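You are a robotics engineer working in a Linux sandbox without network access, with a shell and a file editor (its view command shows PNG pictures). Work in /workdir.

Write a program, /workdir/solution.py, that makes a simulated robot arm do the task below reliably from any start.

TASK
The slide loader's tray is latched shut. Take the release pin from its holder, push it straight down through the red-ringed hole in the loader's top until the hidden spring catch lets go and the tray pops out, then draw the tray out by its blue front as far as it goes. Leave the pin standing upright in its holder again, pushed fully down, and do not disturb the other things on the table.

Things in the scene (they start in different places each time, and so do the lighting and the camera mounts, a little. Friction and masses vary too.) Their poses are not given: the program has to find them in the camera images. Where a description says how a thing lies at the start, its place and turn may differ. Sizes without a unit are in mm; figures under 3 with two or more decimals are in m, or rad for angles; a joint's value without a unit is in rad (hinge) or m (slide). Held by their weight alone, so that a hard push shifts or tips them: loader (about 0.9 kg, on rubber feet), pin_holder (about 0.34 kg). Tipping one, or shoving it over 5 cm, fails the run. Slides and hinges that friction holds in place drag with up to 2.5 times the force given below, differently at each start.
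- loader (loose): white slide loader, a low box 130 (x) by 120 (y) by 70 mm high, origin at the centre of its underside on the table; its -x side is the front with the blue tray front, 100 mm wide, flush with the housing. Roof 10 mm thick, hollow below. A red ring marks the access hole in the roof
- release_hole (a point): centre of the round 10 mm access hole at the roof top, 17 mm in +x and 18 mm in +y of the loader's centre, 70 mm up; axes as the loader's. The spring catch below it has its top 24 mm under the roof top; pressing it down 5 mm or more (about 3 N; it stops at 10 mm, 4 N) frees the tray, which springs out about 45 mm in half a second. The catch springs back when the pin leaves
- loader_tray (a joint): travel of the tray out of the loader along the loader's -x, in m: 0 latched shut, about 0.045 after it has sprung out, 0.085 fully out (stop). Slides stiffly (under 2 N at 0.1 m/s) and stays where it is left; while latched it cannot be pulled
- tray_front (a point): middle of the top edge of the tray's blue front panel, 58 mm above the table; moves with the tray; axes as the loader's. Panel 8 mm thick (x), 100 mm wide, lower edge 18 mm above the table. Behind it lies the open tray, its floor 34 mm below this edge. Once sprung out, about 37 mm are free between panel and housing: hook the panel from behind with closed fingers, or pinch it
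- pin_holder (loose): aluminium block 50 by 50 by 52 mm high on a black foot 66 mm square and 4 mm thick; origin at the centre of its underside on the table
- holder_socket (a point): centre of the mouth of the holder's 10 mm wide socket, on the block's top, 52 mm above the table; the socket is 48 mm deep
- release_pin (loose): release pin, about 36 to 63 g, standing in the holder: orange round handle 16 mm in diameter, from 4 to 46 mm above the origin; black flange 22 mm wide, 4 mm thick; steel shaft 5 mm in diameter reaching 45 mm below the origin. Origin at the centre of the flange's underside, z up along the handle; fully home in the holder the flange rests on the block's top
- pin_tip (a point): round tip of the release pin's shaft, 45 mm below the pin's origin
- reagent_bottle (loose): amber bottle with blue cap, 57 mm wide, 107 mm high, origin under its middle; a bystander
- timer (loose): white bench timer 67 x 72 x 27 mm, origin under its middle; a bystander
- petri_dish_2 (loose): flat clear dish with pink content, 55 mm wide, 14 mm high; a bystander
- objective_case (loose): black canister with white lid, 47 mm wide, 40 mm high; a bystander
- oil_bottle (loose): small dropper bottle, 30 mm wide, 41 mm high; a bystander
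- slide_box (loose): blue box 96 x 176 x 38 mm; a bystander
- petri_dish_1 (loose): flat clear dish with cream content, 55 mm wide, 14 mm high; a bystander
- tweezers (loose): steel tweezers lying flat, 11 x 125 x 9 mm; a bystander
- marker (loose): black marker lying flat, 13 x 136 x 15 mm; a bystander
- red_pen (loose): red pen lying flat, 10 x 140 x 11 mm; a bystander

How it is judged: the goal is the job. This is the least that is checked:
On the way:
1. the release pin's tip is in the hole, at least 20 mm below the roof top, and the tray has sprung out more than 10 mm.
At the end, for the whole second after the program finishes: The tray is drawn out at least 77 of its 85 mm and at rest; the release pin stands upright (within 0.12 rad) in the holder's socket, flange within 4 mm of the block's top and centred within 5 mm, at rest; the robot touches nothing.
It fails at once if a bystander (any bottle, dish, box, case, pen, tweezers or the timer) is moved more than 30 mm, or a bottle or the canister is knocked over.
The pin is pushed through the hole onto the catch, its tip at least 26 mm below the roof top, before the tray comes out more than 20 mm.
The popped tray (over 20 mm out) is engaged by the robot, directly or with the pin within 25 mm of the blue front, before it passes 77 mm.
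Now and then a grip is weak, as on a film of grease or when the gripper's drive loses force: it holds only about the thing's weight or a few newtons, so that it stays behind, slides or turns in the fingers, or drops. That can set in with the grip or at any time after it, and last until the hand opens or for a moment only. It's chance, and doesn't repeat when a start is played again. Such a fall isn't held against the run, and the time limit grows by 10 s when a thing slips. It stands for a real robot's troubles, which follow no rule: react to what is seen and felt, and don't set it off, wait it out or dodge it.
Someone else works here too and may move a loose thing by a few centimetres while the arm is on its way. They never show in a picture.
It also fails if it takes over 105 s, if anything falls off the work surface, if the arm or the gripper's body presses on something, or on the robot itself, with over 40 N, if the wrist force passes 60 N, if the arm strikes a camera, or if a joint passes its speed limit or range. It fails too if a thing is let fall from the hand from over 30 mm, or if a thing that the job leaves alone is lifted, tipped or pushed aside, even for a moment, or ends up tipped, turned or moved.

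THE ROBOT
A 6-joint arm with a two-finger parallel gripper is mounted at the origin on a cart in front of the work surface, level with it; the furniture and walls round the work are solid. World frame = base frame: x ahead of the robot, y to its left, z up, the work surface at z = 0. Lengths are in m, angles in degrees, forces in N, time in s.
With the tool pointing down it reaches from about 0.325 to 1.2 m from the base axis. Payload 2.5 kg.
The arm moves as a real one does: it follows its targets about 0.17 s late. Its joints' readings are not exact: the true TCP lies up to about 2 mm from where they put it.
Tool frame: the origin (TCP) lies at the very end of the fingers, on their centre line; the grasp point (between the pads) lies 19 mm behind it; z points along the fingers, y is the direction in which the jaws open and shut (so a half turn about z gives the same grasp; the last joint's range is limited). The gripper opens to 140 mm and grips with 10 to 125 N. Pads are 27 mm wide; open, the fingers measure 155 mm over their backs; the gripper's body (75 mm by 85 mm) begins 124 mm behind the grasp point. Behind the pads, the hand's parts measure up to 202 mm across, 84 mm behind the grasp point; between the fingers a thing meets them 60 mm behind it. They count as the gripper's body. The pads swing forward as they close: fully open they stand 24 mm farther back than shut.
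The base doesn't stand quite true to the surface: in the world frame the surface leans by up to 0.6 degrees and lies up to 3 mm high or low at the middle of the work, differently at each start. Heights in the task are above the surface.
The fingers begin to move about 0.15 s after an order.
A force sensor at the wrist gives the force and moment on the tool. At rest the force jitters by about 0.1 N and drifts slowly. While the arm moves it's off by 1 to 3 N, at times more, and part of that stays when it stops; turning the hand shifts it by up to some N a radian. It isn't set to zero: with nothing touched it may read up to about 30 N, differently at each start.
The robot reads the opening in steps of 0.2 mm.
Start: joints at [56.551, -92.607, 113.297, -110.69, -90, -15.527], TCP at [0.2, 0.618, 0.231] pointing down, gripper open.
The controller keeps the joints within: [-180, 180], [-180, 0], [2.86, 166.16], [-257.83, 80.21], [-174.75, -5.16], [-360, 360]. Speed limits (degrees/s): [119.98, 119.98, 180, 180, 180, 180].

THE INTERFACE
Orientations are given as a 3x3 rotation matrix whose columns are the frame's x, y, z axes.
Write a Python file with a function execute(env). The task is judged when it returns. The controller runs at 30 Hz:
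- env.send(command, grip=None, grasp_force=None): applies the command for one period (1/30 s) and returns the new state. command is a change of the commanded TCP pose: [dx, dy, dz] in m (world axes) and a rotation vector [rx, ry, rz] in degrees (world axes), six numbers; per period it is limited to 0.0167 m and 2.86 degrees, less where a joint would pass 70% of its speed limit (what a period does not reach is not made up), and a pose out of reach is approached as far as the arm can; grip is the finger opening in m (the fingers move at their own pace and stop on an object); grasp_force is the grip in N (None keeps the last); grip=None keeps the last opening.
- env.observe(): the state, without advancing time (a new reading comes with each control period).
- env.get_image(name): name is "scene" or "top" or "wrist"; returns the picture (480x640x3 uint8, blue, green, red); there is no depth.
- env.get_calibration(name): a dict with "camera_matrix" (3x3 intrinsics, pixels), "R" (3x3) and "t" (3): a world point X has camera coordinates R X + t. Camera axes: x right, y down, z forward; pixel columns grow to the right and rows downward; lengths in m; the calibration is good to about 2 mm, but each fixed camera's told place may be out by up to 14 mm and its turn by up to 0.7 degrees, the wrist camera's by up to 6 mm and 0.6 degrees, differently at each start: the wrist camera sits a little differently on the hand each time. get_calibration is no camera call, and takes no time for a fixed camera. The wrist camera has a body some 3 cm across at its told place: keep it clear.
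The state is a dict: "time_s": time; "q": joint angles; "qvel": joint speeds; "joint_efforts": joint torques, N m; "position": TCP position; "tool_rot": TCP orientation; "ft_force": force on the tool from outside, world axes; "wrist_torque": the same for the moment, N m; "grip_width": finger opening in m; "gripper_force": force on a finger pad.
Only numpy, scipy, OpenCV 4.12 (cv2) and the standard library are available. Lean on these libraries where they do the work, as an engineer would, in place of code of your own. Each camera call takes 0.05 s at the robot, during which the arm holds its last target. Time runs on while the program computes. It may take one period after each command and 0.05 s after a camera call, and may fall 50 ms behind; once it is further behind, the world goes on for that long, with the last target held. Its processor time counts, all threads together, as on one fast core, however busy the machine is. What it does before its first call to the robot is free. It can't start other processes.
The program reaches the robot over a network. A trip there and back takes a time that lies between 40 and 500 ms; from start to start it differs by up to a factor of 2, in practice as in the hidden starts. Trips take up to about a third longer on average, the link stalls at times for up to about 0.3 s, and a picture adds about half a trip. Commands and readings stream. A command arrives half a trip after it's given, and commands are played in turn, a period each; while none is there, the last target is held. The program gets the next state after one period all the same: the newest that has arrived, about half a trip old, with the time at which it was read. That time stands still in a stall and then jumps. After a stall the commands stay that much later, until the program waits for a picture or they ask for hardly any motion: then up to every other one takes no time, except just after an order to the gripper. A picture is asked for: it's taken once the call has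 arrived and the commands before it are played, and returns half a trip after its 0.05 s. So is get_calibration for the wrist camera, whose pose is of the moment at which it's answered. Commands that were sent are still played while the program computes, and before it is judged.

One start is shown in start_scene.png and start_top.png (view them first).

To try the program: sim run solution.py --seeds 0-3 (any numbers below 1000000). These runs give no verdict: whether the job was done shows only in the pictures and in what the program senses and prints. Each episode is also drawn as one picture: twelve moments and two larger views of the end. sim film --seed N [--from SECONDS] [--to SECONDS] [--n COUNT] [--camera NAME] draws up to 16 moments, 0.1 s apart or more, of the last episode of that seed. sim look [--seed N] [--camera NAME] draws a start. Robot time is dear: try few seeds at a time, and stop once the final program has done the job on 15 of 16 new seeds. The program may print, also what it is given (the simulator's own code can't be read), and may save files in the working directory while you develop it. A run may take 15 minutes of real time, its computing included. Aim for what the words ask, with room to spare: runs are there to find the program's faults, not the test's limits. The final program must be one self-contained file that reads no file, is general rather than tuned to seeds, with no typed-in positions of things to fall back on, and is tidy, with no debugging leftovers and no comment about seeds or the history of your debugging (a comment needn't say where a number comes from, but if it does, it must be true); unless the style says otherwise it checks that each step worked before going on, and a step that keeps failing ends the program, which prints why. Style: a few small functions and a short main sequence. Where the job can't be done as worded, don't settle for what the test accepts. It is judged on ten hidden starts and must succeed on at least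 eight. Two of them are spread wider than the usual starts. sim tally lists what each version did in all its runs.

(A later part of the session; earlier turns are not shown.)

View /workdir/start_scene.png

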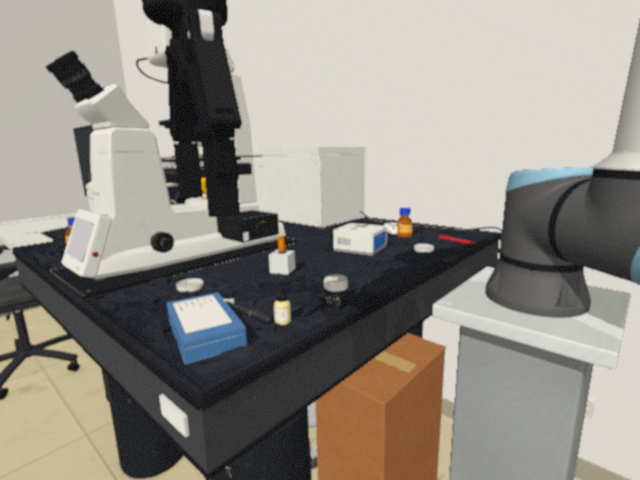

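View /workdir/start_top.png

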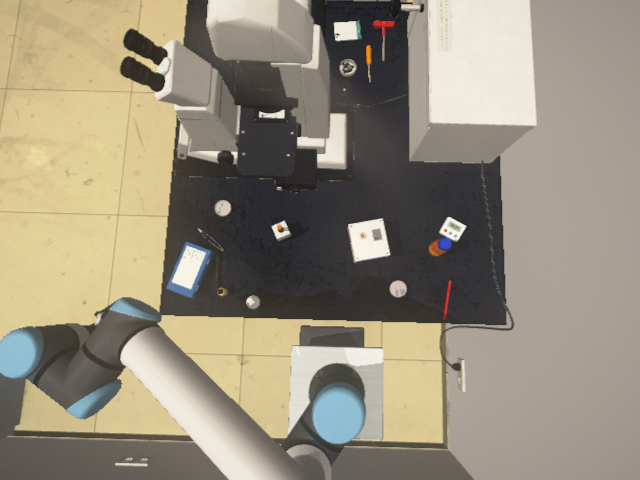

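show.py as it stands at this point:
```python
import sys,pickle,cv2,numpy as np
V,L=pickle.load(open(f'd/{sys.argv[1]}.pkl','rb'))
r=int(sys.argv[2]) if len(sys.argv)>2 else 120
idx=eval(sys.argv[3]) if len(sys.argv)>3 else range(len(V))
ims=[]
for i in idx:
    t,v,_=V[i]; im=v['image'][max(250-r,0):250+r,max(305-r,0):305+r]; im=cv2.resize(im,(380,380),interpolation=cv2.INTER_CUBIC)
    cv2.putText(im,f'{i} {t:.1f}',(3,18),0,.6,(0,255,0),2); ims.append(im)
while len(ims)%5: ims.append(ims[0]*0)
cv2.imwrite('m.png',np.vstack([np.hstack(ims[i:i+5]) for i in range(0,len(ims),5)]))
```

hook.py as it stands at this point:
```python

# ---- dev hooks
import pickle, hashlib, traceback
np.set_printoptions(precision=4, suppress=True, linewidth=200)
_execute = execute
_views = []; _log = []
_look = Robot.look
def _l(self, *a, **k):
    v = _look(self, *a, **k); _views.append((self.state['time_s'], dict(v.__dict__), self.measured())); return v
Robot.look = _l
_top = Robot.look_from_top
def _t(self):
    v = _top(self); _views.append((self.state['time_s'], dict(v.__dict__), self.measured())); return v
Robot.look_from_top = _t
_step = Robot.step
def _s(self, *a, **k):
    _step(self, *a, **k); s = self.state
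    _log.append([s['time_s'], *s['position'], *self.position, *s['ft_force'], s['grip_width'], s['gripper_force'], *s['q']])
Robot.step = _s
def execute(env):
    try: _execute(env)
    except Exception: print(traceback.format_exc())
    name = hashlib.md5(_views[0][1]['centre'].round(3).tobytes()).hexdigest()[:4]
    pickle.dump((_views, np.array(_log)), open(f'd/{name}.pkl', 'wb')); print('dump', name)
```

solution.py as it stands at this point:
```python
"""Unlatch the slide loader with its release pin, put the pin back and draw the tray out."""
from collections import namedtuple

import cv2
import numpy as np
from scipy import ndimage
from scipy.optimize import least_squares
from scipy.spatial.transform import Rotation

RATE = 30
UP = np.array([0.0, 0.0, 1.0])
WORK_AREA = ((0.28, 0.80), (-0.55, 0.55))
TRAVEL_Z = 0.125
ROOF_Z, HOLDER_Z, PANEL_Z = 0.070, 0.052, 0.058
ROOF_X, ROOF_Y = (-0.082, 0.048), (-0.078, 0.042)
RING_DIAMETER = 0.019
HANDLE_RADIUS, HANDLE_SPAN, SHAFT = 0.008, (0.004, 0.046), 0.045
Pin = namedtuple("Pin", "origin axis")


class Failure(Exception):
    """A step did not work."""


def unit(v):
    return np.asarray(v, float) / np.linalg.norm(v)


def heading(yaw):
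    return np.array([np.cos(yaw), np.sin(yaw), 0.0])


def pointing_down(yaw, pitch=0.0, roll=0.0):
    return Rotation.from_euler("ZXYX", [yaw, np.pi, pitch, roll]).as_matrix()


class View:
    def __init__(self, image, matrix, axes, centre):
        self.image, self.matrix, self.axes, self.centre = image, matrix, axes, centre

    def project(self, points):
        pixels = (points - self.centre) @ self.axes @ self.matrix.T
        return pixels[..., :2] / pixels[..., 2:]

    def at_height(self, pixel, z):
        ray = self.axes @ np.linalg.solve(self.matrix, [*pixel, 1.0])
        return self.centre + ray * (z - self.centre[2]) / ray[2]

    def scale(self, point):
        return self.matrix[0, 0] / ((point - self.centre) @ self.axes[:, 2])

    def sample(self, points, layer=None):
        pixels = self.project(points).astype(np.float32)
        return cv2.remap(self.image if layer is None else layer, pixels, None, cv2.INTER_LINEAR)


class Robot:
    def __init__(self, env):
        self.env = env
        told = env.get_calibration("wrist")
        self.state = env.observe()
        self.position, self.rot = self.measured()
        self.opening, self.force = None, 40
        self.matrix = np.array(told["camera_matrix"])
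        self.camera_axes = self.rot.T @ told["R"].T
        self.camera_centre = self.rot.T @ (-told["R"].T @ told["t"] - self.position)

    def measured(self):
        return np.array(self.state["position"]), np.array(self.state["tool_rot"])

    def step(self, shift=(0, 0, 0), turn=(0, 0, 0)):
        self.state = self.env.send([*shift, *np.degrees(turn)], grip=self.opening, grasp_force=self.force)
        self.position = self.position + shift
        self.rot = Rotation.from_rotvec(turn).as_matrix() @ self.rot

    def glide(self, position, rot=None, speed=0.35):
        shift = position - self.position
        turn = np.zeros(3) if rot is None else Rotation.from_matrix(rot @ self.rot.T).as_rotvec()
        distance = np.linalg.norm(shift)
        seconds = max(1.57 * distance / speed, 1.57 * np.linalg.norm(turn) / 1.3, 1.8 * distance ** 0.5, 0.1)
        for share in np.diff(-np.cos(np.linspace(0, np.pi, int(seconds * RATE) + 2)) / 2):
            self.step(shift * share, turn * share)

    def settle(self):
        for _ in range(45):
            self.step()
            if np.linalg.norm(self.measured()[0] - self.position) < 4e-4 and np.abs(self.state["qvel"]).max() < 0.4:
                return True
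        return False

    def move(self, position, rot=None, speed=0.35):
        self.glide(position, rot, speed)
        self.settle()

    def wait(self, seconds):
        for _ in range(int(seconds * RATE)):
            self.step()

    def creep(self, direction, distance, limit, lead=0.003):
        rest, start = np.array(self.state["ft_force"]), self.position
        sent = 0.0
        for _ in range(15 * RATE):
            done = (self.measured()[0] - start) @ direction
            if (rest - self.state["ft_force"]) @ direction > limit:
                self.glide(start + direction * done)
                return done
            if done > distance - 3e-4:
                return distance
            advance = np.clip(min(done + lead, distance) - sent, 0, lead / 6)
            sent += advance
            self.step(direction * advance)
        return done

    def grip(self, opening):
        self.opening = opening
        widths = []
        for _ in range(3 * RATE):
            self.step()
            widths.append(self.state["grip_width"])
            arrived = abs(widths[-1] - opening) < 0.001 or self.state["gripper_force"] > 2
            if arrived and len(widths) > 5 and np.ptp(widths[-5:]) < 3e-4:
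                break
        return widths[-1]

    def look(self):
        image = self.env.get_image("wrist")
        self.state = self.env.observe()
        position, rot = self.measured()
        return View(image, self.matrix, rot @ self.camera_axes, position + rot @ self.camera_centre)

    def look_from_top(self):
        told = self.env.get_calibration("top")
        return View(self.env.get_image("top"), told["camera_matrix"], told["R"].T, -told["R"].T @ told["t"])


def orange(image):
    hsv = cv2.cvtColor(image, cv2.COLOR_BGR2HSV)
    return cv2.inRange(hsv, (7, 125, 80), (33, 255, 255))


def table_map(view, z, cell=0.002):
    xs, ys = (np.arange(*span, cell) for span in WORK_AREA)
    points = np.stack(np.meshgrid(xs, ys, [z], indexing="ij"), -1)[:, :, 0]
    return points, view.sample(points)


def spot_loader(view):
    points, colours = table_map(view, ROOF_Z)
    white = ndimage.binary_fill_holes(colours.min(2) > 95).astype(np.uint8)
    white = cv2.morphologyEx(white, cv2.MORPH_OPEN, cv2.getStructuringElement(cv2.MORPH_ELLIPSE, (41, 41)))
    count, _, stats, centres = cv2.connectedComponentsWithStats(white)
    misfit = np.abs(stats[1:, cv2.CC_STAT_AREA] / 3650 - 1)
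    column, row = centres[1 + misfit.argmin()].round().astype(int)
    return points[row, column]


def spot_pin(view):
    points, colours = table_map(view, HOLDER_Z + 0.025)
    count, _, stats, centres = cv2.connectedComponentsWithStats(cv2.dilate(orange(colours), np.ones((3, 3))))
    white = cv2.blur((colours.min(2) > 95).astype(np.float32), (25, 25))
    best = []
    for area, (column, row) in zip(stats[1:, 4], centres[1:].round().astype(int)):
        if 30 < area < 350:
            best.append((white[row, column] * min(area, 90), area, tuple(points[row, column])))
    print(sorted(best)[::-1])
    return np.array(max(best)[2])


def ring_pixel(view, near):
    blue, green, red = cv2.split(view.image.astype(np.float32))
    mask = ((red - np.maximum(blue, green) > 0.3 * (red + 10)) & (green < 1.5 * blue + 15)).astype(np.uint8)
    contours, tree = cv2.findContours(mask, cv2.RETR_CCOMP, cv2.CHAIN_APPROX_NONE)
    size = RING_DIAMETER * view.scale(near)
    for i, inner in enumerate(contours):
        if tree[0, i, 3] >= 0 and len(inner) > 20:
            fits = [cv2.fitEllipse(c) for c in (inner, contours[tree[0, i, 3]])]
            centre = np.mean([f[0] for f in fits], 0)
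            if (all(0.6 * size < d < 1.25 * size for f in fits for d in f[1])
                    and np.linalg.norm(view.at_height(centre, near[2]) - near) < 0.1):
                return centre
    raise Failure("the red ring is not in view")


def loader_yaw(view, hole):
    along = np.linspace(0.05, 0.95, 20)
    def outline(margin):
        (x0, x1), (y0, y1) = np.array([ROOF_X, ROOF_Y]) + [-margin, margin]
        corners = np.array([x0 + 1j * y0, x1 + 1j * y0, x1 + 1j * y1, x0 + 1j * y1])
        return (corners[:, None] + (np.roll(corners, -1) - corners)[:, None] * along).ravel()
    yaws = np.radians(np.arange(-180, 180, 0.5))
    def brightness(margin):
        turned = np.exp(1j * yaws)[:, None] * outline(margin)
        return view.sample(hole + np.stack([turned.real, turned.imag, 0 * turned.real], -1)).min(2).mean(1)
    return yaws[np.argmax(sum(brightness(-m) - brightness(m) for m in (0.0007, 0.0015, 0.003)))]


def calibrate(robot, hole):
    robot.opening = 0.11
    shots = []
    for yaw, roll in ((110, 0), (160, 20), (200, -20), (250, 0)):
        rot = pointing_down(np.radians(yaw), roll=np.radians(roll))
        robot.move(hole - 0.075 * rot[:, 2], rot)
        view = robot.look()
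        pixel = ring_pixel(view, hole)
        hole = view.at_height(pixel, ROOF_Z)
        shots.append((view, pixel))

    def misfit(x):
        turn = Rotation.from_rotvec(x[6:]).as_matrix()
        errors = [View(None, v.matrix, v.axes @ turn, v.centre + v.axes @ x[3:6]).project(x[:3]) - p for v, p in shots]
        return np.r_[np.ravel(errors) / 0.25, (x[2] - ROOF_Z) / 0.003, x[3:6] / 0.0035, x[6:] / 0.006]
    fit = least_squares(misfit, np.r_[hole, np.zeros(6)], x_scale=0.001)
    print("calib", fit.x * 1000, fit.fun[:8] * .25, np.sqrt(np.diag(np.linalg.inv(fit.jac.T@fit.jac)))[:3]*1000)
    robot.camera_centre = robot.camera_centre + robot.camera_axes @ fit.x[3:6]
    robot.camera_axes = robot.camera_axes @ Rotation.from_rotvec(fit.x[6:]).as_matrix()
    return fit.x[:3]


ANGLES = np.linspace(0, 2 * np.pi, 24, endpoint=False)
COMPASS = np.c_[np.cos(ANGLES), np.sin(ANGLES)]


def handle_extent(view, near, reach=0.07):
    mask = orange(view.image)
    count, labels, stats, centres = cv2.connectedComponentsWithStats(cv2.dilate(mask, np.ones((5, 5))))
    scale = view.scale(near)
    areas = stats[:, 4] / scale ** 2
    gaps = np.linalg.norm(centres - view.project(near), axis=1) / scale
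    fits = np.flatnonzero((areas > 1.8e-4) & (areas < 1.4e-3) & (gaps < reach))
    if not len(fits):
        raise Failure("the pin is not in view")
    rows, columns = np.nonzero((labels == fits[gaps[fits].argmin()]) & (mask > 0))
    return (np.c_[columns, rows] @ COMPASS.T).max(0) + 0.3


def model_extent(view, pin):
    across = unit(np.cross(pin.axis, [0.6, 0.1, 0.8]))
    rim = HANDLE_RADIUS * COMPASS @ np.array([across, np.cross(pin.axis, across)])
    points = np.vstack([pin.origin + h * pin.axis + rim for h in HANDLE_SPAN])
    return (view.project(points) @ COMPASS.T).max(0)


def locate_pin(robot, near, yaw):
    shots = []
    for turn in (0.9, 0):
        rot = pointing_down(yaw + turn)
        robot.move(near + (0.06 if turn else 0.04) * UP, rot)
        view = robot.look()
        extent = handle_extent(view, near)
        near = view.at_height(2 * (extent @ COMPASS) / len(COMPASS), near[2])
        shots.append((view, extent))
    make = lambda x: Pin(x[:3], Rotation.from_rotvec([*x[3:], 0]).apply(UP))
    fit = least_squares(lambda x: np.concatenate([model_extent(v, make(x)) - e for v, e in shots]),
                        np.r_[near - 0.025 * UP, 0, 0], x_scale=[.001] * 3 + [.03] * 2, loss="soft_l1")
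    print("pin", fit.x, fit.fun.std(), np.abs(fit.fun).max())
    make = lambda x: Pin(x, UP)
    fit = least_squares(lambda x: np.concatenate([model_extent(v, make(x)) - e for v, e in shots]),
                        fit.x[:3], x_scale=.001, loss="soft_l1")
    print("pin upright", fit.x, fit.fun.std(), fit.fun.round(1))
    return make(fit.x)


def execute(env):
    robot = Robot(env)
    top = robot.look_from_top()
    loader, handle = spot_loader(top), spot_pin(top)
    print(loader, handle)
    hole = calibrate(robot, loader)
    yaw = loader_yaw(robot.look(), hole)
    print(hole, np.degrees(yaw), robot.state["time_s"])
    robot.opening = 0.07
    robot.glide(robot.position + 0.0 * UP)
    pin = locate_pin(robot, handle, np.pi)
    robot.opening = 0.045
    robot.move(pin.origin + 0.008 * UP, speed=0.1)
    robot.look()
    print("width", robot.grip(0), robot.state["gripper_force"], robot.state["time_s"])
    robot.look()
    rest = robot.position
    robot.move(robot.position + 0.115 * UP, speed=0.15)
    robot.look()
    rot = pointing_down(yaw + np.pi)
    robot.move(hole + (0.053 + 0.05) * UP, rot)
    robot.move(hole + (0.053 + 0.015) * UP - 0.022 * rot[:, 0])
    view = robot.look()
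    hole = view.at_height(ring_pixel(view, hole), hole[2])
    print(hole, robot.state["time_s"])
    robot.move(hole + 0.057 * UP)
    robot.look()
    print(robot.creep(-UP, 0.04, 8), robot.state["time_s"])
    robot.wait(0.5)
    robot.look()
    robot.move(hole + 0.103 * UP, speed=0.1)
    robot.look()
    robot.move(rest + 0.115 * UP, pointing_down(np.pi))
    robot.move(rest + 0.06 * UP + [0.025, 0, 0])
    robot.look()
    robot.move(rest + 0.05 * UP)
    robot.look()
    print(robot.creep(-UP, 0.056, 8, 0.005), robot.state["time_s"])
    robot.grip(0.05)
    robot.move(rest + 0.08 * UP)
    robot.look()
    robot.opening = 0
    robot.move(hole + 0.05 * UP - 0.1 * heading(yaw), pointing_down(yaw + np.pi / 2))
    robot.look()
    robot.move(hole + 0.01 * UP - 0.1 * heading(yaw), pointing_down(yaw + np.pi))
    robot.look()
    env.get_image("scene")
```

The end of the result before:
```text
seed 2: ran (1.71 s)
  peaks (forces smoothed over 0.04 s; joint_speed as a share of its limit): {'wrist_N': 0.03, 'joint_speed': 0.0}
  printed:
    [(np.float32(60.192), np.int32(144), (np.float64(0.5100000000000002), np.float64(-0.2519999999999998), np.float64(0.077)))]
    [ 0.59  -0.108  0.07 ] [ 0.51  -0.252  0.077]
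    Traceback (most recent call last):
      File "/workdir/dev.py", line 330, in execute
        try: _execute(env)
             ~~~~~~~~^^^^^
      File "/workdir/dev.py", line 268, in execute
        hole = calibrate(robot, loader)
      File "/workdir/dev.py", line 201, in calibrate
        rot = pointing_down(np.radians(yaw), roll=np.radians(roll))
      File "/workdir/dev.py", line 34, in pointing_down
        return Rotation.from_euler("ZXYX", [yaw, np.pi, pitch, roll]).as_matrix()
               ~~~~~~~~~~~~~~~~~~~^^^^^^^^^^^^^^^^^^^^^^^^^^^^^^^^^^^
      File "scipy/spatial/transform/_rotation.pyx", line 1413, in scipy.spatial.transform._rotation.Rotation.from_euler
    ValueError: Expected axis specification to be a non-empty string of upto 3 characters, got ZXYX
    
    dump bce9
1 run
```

```bash
cd /workdir; sed -i 's/Rotation.from_euler("ZXYX", \[yaw, np.pi, pitch, roll\])/Rotation.from_euler("ZYX", [yaw, pitch, np.pi + roll])/' solution.py; cat solution.py hook.py > dev.py; sim run dev.py --seeds 2; python3 show.py bce9
```

View /workdir/m.png

```text
seed 2: stopped at 38.49 s: the force at the wrist passed 60 N (38.49 s)
  peaks (forces smoothed over 0.04 s; joint_speed as a share of its limit): {'wrist_N': 60.24, 'joint_speed': 0.45}; upsets: ['loader was moved 19 mm at 3.5 s']
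  printed:
    [(np.float32(60.192), np.int32(144), (np.float64(0.5100000000000002), np.float64(-0.2519999999999998), np.float64(0.077)))]
    [ 0.59  -0.108  0.07 ] [ 0.51  -0.252  0.077]
    calib [ 618.4353 -107.4783   67.4829   -1.7898   -3.1327    1.5302    3.2844   -1.7529   -1.1406] [-0.0083 -0.1437 -0.0281  0.4553  0.0466 -0.425  -0.0183  0.0977] [0.1748 0.1793 0.466 ]
    [ 0.6184 -0.1075  0.0675] -18.5 10.9917
    pin [ 0.5015 -0.2538  0.0462  0.0238 -0.0464] 0.5631749022241236 1.5402388022394646
    pin upright [ 0.5006 -0.2543  0.0441] 0.6414837708277776 [-0.2  0.   0.1  0.2  0.2  0.7  1.2  0.7  0.7  1.   0.7  0.6  0.9  1.1  1.6  1.6  2.1  2.2  1.4  0.8  0.7  1.2  0.5 -0.4  0.9  1.   1.   0.9  0.8  0.4  0.4  0.2  0.4  0.4 -0.  -0.2  0.1  0.1  0.8
      1.3  1.2  0.9  1.1  2.   2.   2.2  1.3  0.5]
    width 0.014198 52.48022089377088 16.9833
    [ 0.6188 -0.1076  0.0675] 21.8667
    0.04 27.7667
    0.04978442157033916 38.4
seed 2 drawn, picture: /workdir/pics/film_4_2.png
1 run
```

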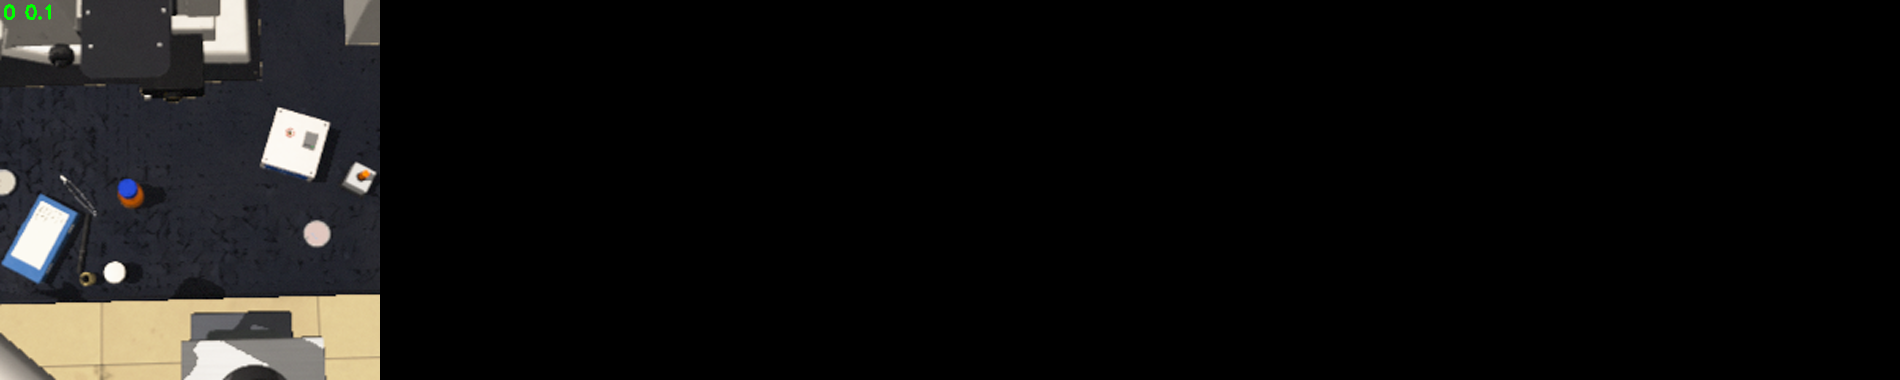

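View /workdir/pics/film_4_2.png

```bash
cd /workdir; python3 - <<'E'
s=open('hook.py').read()
s=s.replace("except Exception: print(traceback.format_exc())","except BaseException: print(traceback.format_exc()[-600:])")
open('hook.py','w').write(s)
s=open('solution.py').read()
s=s.replace('''    print(robot.creep(-UP, 0.056, 8, 0.005), robot.state["time_s"])''','''    robot.move(rest + 0.003 * UP, speed=0.05)
    print(robot.creep(-UP, 0.006, 6, 0.001), robot.state["time_s"])''')
open('solution.py','w').write(s)
E
cat solution.py hook.py > dev.py; sim run dev.py --seeds 2; python3 show.py bce9 90
```

View /workdir/m.png

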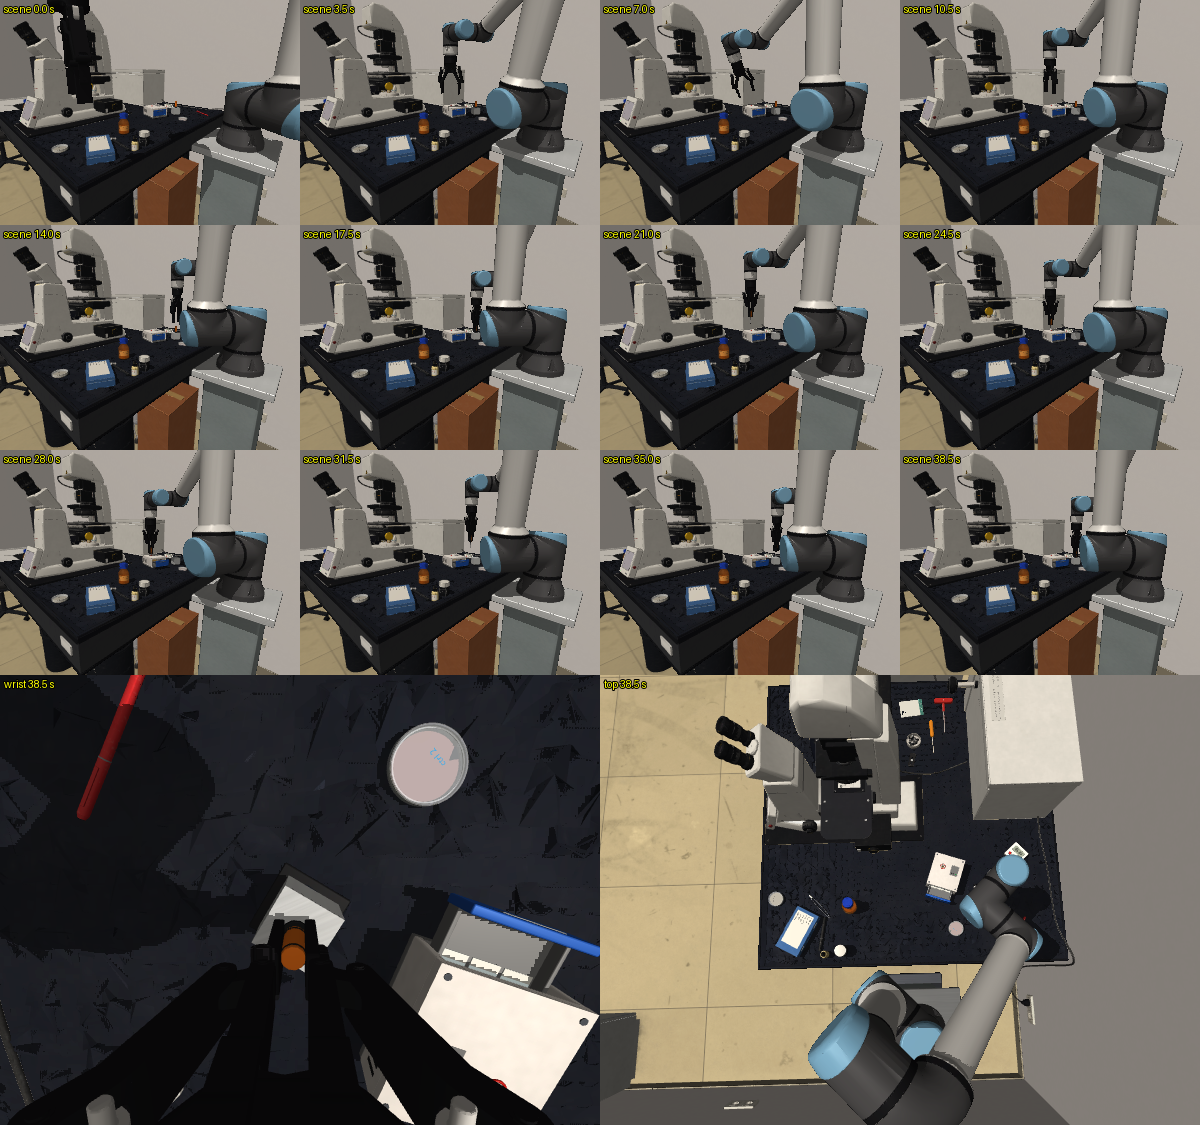

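```text
seed 2: ran (46.71 s)
  peaks (forces smoothed over 0.04 s; joint_speed as a share of its limit): {'wrist_N': 11.44, 'joint_speed': 0.47}; upsets: ['loader was moved 19 mm at 3.5 s']
  printed:
    [(np.float32(60.192), np.int32(144), (np.float64(0.5100000000000002), np.float64(-0.2519999999999998), np.float64(0.077)))]
    [ 0.59  -0.108  0.07 ] [ 0.51  -0.252  0.077]
    calib [ 618.4353 -107.4783   67.4829   -1.7898   -3.1327    1.5302    3.2844   -1.7529   -1.1406] [-0.0083 -0.1437 -0.0281  0.4553  0.0466 -0.425  -0.0183  0.0977] [0.1748 0.1793 0.466 ]
    [ 0.6184 -0.1075  0.0675] -18.5 10.9917
    pin [ 0.5015 -0.2538  0.0462  0.0238 -0.0464] 0.5631749022241236 1.5402388022394646
    pin upright [ 0.5006 -0.2543  0.0441] 0.6414837708277776 [-0.2  0.   0.1  0.2  0.2  0.7  1.2  0.7  0.7  1.   0.7  0.6  0.9  1.1  1.6  1.6  2.1  2.2  1.4  0.8  0.7  1.2  0.5 -0.4  0.9  1.   1.   0.9  0.8  0.4  0.4  0.2  0.4  0.4 -0.  -0.2  0.1  0.1  0.8
      1.3  1.2  0.9  1.1  2.   2.   2.2  1.3  0.5]
    width 0.014198 52.48022089377088 16.9833
    [ 0.6187 -0.1076  0.0675] 21.8333
    0.04 27.7333
    0.002559176508586357 37.575
    dump bce9
seed 2 drawn, picture: /workdir/pics/film_5_2.png
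1 run
```

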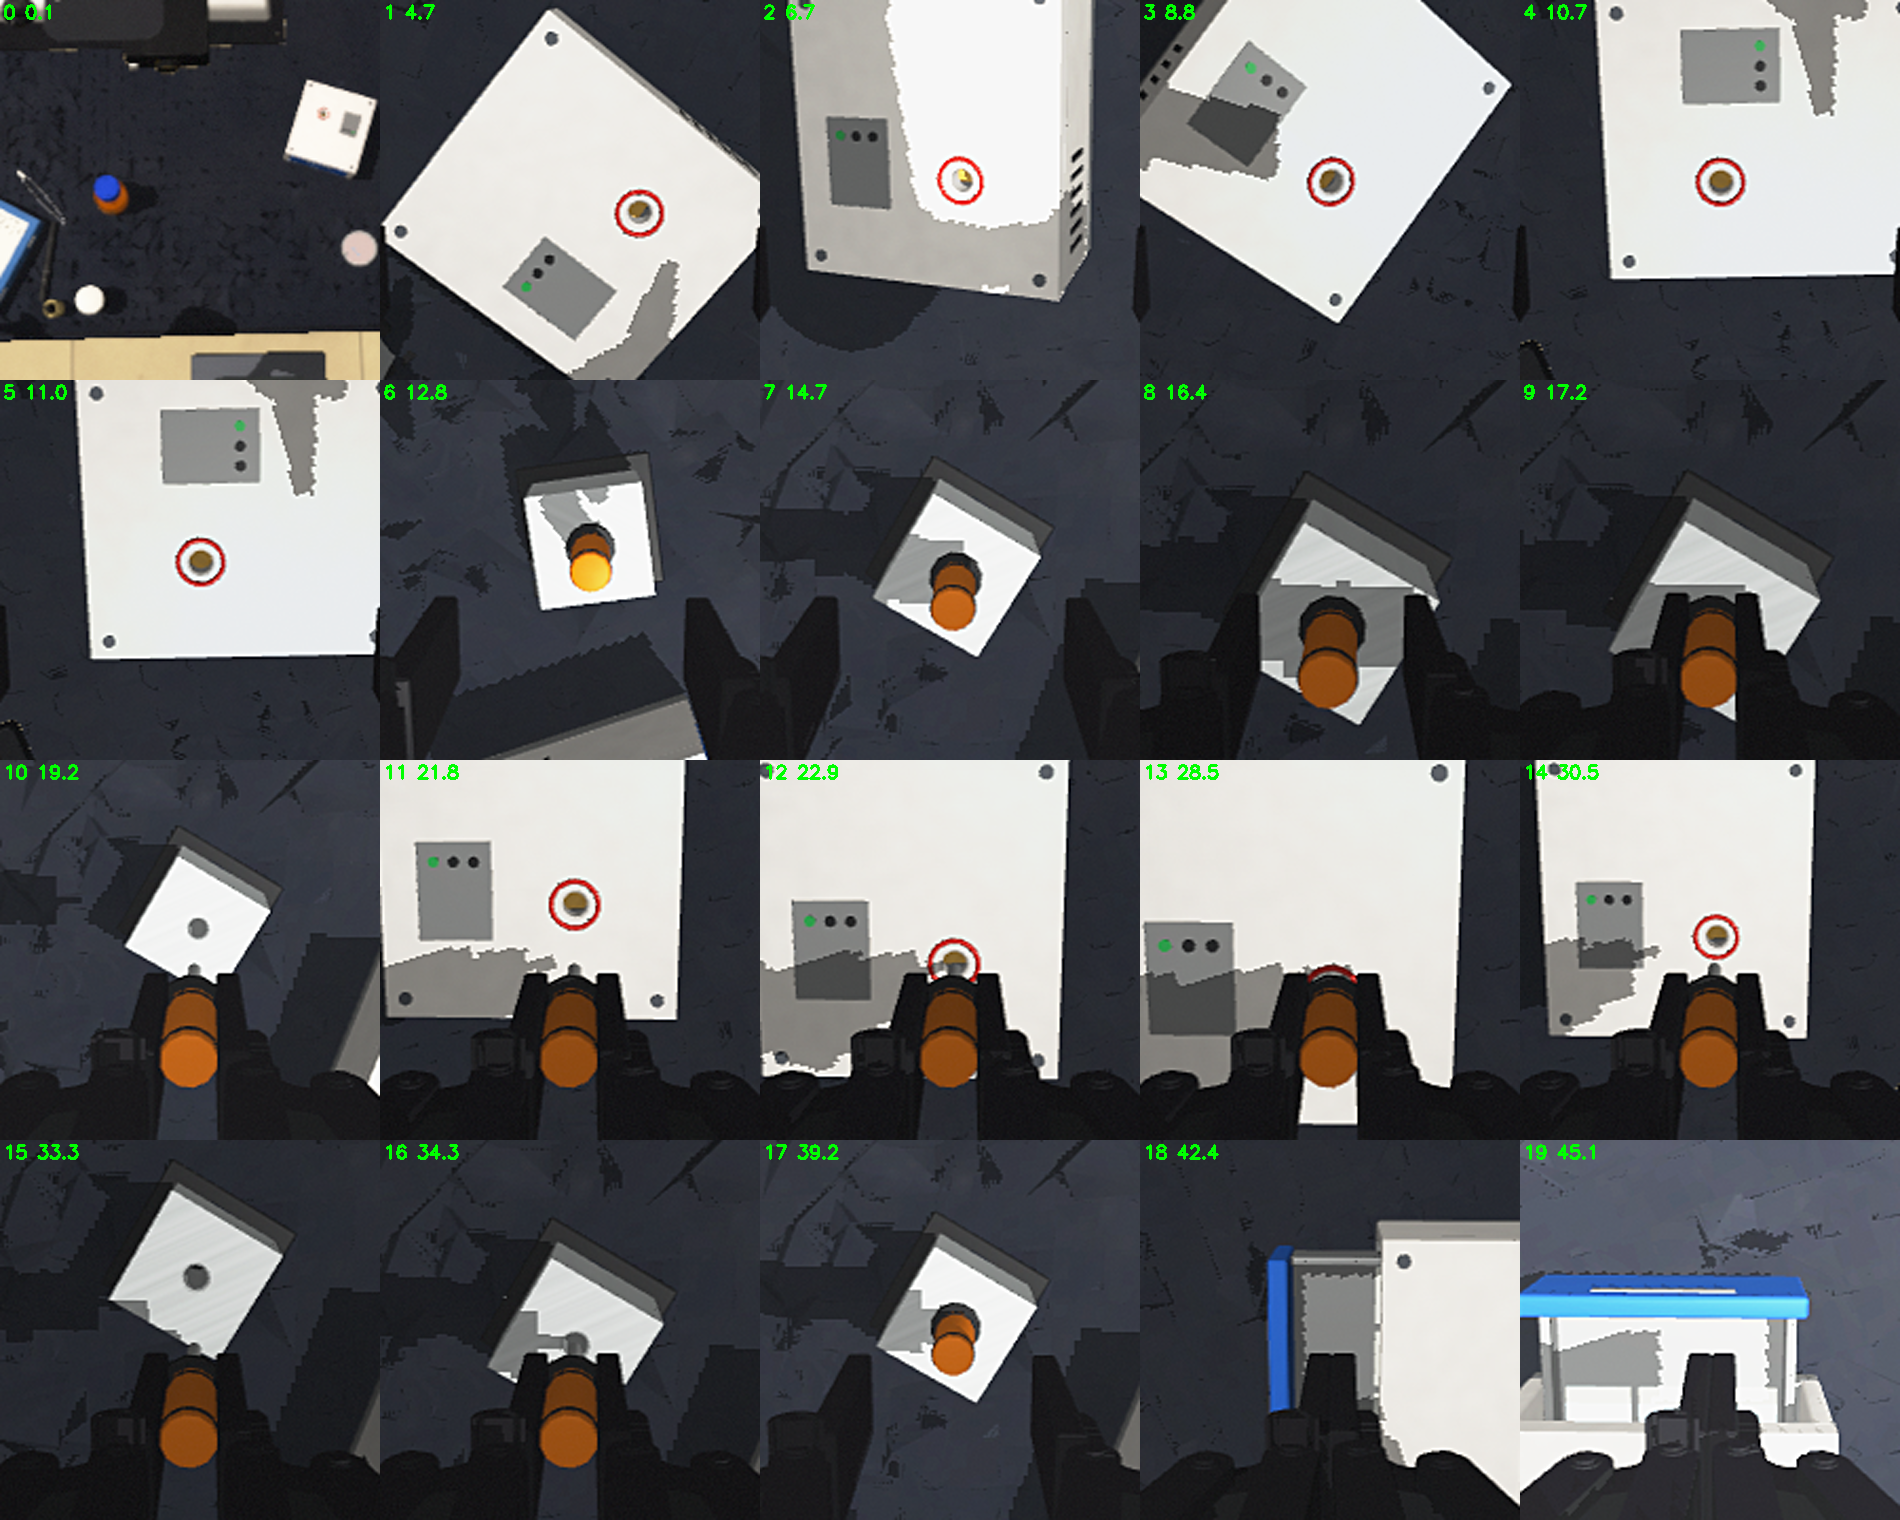

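```bash
cd /workdir; cat > t2.py <<'E'
import pickle,cv2,numpy as np
from solution import *
np.set_printoptions(precision=4,suppress=True,linewidth=200)
V,L=pickle.load(open('d/bce9.pkl','rb'))
for a,b,k in((16.4,17.2,2),(23,28.5,5),(36.3,38,2)):
    for r in L[(L[:,0]>a)&(L[:,0]<b)][::k]: print(r[[0,3,6,7,8,9,10,11]])
    print()
ims=[]
for i,(x,y) in ((6,(315,250)),(7,(305,260)),(8,(305,285)),(11,(305,285)),(15,(305,250)),(16,(305,260))):
    im=V[i][1]['image'];c=im[y-40:y+40,x-40:x+40];m=orange(c)
    c=cv2.resize(c,(640,640),interpolation=0);m=cv2.resize(m,(640,640),interpolation=0)
    cv2.drawContours(c,cv2.findContours(m,cv2.RETR_LIST,1)[0],-1,(0,255,0),1);ims.append(c)
cv2.imwrite('m.png',np.vstack([np.hstack(ims[:3]),np.hstack(ims[3:])]))
print(V[11][1]['image'][254:320,304].tolist())
E
python3 t2.py
```

View /workdir/m.png

```text
[ 16.4583   0.0521   0.0521  -0.7343  -2.0658 -10.881    0.0451   0.    ]
[ 16.525    0.052    0.0521  -0.6099  -2.1114 -10.7399   0.0451   0.    ]
[ 16.5833   0.0521   0.0521  -0.616   -2.0971 -10.7206   0.0451   0.    ]
[ 16.6583   0.0521   0.0521  -0.4954  -2.0347 -10.7515   0.0451   0.    ]
[ 16.725    0.0521   0.0521  -0.6884  -2.1457 -10.8287   0.0442   0.    ]
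[ 16.7917   0.0521   0.0521  -0.5702  -2.1301 -10.8663   0.0289   0.    ]
[16.8583  0.0523  0.0521  0.5708 -3.8966 -4.7877  0.0142 52.9562]
[16.925   0.0524  0.0521 -0.5585 -2.3413 -6.8527  0.0142 52.4681]
[16.9833  0.0524  0.0521 -0.5057 -2.3078 -6.8018  0.0142 52.4802]

[ 23.0333   0.1244   0.122   -0.4479  -2.2951 -11.522    0.0149  22.5362]
[ 23.2      0.1237   0.121   -0.348   -2.1738 -11.2772   0.0149  22.5358]
[ 23.3667   0.1219   0.1192  -0.4794  -1.9364 -11.2103   0.0149  22.5361]
[ 23.5333   0.1205   0.1178  -0.4069  -2.2178 -11.3755   0.0149  22.536 ]
[ 23.7      0.119    0.1163  -0.4     -2.1515 -11.2172   0.0149  22.5358]
[ 23.8583   0.1176   0.1149  -0.4138  -2.3081 -11.2036   0.0149  22.5351]
[ 24.025    0.1161   0.1133  -0.6567  -2.2398 -11.536    0.0149  22.5359]
[ 24.2      0.1145   0.1118  -0.4571  -2.32   -11.016    0.0149  22.5359]
[ 24.3667   0.113    0.1107  -0.5915  -2.3053 -11.4708   0.0149  22.5362]
[ 24.5333   0.1117   0.109   -0.5599  -2.3202 -11.1966   0.0149  22.5356]
[ 24.7      0.1102   0.1075  -0.576   -2.5464 -11.7399   0.0149  22.5359]
[ 24.8667   0.1087   0.106   -0.5487  -2.2116 -11.3043   0.0149  22.5356]
[ 25.025    0.1073   0.1045  -0.5073  -1.9397 -11.6703   0.0149  22.5352]
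[ 25.2      0.1057   0.1031  -0.3387  -1.996  -11.7074   0.0149  22.5354]
[ 25.3667   0.1042   0.1015  -0.7453  -2.1032 -11.5808   0.0149  22.5359]
[ 25.5333   0.1028   0.1001  -0.7086  -2.2511 -11.2363   0.0149  22.5354]
[ 25.6917   0.1013   0.0986  -0.5011  -2.2521 -11.0378   0.0149  22.5363]
[ 25.8667   0.0998   0.0971  -0.3137  -2.153  -11.5609   0.0149  22.5359]
[ 26.0333   0.0983   0.0957  -0.4712  -2.0906 -11.2981   0.0149  22.5361]
[ 26.2      0.0968   0.0941  -0.5469  -2.2323 -11.5773   0.0149  22.5359]
[ 26.3583   0.0953   0.0926  -0.5115  -2.1238 -11.61     0.0149  22.5349]
[ 26.525    0.0938   0.091   -0.4602  -2.2452 -11.4334   0.0149  22.5359]
[26.7     0.0925  0.0897 -0.7118 -1.8556 -7.9079  0.0149 23.3278]
[26.8667  0.091   0.0884 -0.6445 -2.0824 -8.6611  0.0149 22.549 ]
[27.0333  0.0897  0.087  -0.7577 -1.8075 -8.3817  0.0149 22.5395]
[27.2     0.0883  0.0856 -0.4642 -1.9509 -8.4141  0.0149 22.5376]
[27.3583  0.087   0.0845 -0.9142 -2.0592 -8.8302  0.0149 22.323 ]
[27.525   0.0856  0.0845 -0.885  -2.415  -8.3441  0.0149 22.3663]
[27.7     0.0848  0.0845 -0.8238 -2.3405 -8.1285  0.0149 22.3886]
[27.8583  0.0847  0.0845 -0.7575 -2.1936 -8.1596  0.0149 22.4202]
[28.0333  0.0847  0.0845 -0.8093 -2.2482 -8.1652  0.0149 22.4322]
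[28.2     0.0847  0.0845 -0.8282 -2.2566 -8.101   0.0149 22.4322]

[ 36.3083   0.0552   0.0549  -0.7892  -1.9726 -11.4971   0.0149  21.9487]
[ 36.375    0.0551   0.0546  -0.8139  -1.9793 -11.4529   0.0149  21.9492]
[ 36.4417   0.0551   0.0542  -0.8708  -2.145  -11.5046   0.0149  21.9492]
[ 36.5083   0.055    0.054   -0.8359  -2.0773 -11.4292   0.0149  21.9491]
[ 36.575    0.0549   0.054   -0.7009  -2.0287 -11.4458   0.0149  21.9493]
[ 36.6417   0.0547   0.0538  -0.7658  -2.148  -11.4781   0.0149  21.9491]
[ 36.7083   0.0544   0.0536  -0.7565  -2.1397 -11.4436   0.0149  21.9489]
[ 36.775    0.0542   0.0533  -0.6573  -2.0235 -11.5371   0.0149  21.9493]
[ 36.8417   0.054    0.0531  -0.706   -1.9498 -11.5834   0.0149  21.949 ]
[ 36.9083   0.0539   0.0529  -0.6556  -2.2388 -11.4608   0.0149  21.9492]
[ 36.975    0.0536   0.0527  -0.7166  -1.9182 -11.5126   0.0149  21.9488]
[ 37.0417   0.0534   0.0526  -0.5846  -1.9562 -11.2921   0.0149  21.9493]
[ 37.1      0.0532   0.0523  -0.4917  -2.1994 -11.3146   0.0149  21.9496]
[ 37.175    0.0531   0.0521  -0.6276  -2.0861 -11.5081   0.0149  21.9494]
[ 37.2417   0.0529   0.052   -0.6559  -2.053  -11.4371   0.0149  21.9494]
[ 37.3      0.0527   0.0518  -0.5995  -2.1348 -11.3722   0.0149  21.949 ]
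[37.375   0.0525  0.0516 -1.2976 -1.2877 -7.492   0.0149 22.697 ]
[37.4417  0.0525  0.0515 -1.4508 -1.4374 -5.4718  0.0149 23.914 ]
[37.5     0.0524  0.052  -1.4233 -1.233  -3.5564  0.0149 25.0091]
[37.575   0.0524  0.0525 -1.5349 -1.0494 -0.9041  0.0149 26.4655]
[37.6417  0.0523  0.0525 -1.9097 -0.7588  0.8295  0.0149 27.5156]
[37.7     0.0523  0.0525 -1.8287 -0.8981  0.0486  0.0149 27.4733]
[37.775   0.0525  0.0525  0.0838 -2.7725 -6.7281  0.0149 24.5674]
[37.8417  0.0526  0.0555 -0.1914 -2.4621 -8.7007  0.0149 23.7939]
[ 37.9083   0.0525   0.0642  -0.8305  -2.0992 -10.5472   0.0208   0.0034]
[ 37.975    0.0525   0.0771  -0.6782  -2.0215 -10.5907   0.0373   0.    ]

[[228, 233, 236], [232, 237, 240], [242, 247, 250], [173, 182, 185], [77, 80, 80], [87, 88, 90], [91, 94, 94], [40, 41, 40], [6, 5, 3], [44, 44, 44], [41, 41, 42], [26, 25, 26], [26, 24, 23], [27, 26, 27], [24, 53, 98], [22, 16, 12], [18, 47, 84], [18, 56, 107], [15, 55, 100], [16, 54, 100], [16, 54, 101], [16, 53, 100], [12, 54, 100], [15, 53, 100], [17, 53, 100], [16, 55, 101], [15, 53, 101], [17, 53, 100], [17, 55, 101], [16, 55, 102], [17, 56, 104], [18, 57, 110], [20, 12, 0], [25, 30, 38], [10, 56, 108], [18, 58, 108], [24, 71, 134], [23, 81, 153], [23, 79, 149], [19, 76, 146], [18, 77, 146], [24, 75, 147], [15, 75, 145], [17, 74, 145], [18, 74, 144], [20, 76, 146], [18, 75, 144], [16, 73, 143], [16, 74, 144], [15, 74, 144], [19, 75, 144], [17, 75, 144], [19, 74, 144], [21, 75, 143], [14, 73, 142], [18, 74, 143], [17, 73, 143], [18, 73, 143], [16, 73, 142], [15, 73, 145], [19, 75, 152], [54, 37, 21], [48, 40, 35], [47, 41, 37], [51, 42, 41], [49, 42, 40]]
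```

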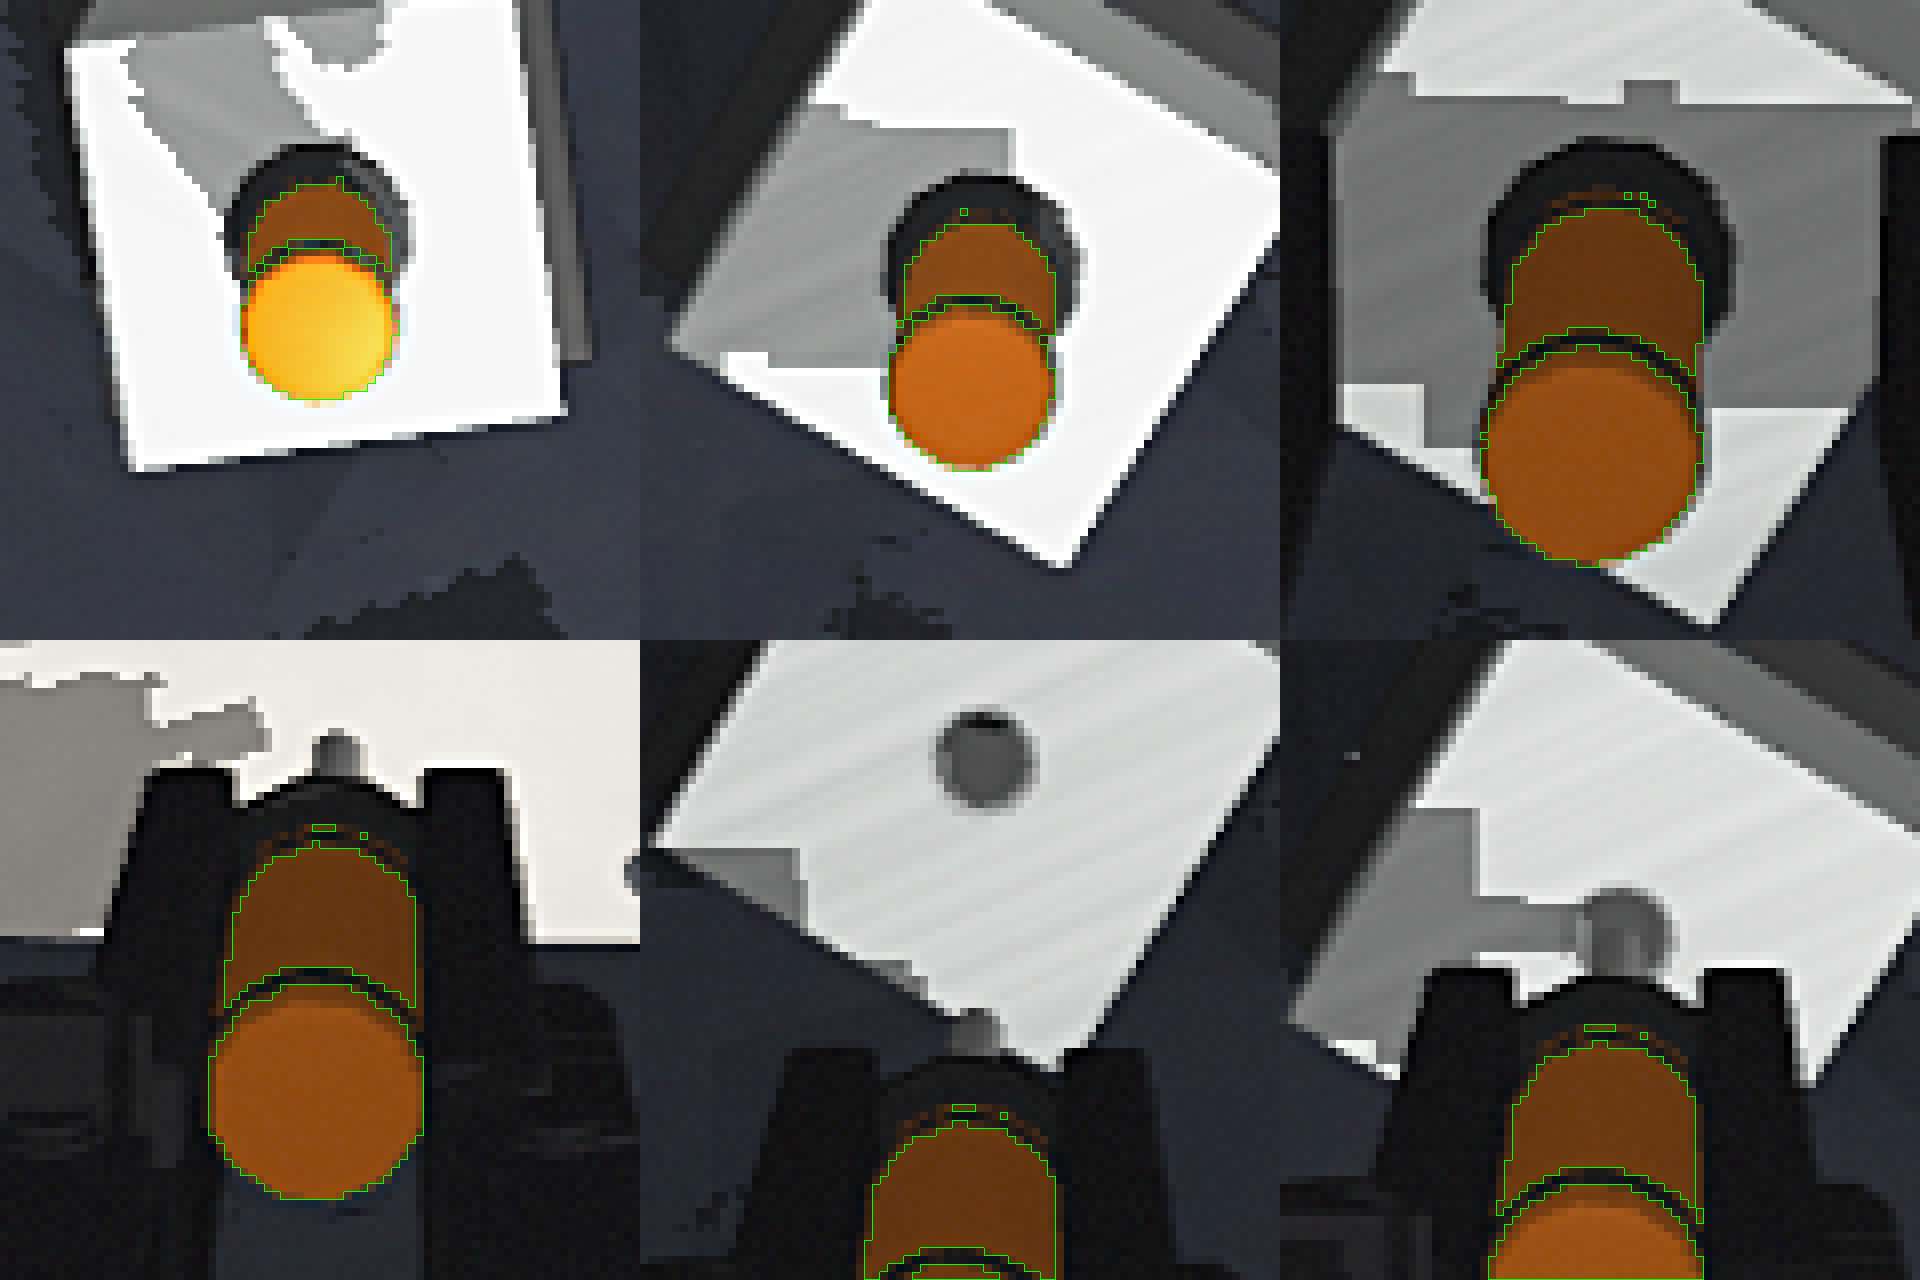

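```bash
cd /workdir; cat > t3.py <<'E'
import pickle,cv2,numpy as np,time
from solution import *
np.set_printoptions(precision=2,suppress=True,linewidth=200)
V,L=pickle.load(open('d/bce9.pkl','rb'))
vs=[View(**v) for t,v,m in V]
def ext(v,near):
    m=cv2.morphologyEx(orange(v.image),cv2.MORPH_OPEN,np.ones((3,3)))
    r,c=np.nonzero(m);p=np.c_[c,r];p=p[np.linalg.norm(p-v.project(near),axis=1)<45]
    return (p@COMPASS.T).max(0)+.5
def mod(v,o,h0,h1,r0,r1):
    rim=np.c_[COMPASS,np.zeros(24)]
    return (v.project(np.vstack([o+h0*UP+r0*rim,o+h1*UP+r1*rim]))@COMPASS.T).max(0)
near=np.array([.5006,-.2543,.075])
E=[(vs[i],ext(vs[i],near)) for i in (6,7,8)]
f=least_squares(lambda x:np.concatenate([mod(v,np.r_[x[:2],.0478],*x[2:])-e for v,e in E]),[.5,-.254,.008,.046,.008,.008],x_scale=.001);print(f.x*1000,f.fun.std())
for idx in ([0,1],[0,1,2]):
  f=least_squares(lambda x:np.concatenate([mod(E[i][0],x,.0095,.046,.0078,.0077)-E[i][1] for i in idx]),[.5,-.254,.05],x_scale=.001);print(f.x*1000,f.fun.std())
E
python3 t3.py
```

```text
[ 500.04 -254.54   10.89   43.77    8.01    7.71] 0.27409987518020335
[ 500.18 -254.47   46.09] 0.32272713609596904
[ 500.36 -254.51   45.46] 0.3963023156898894
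```

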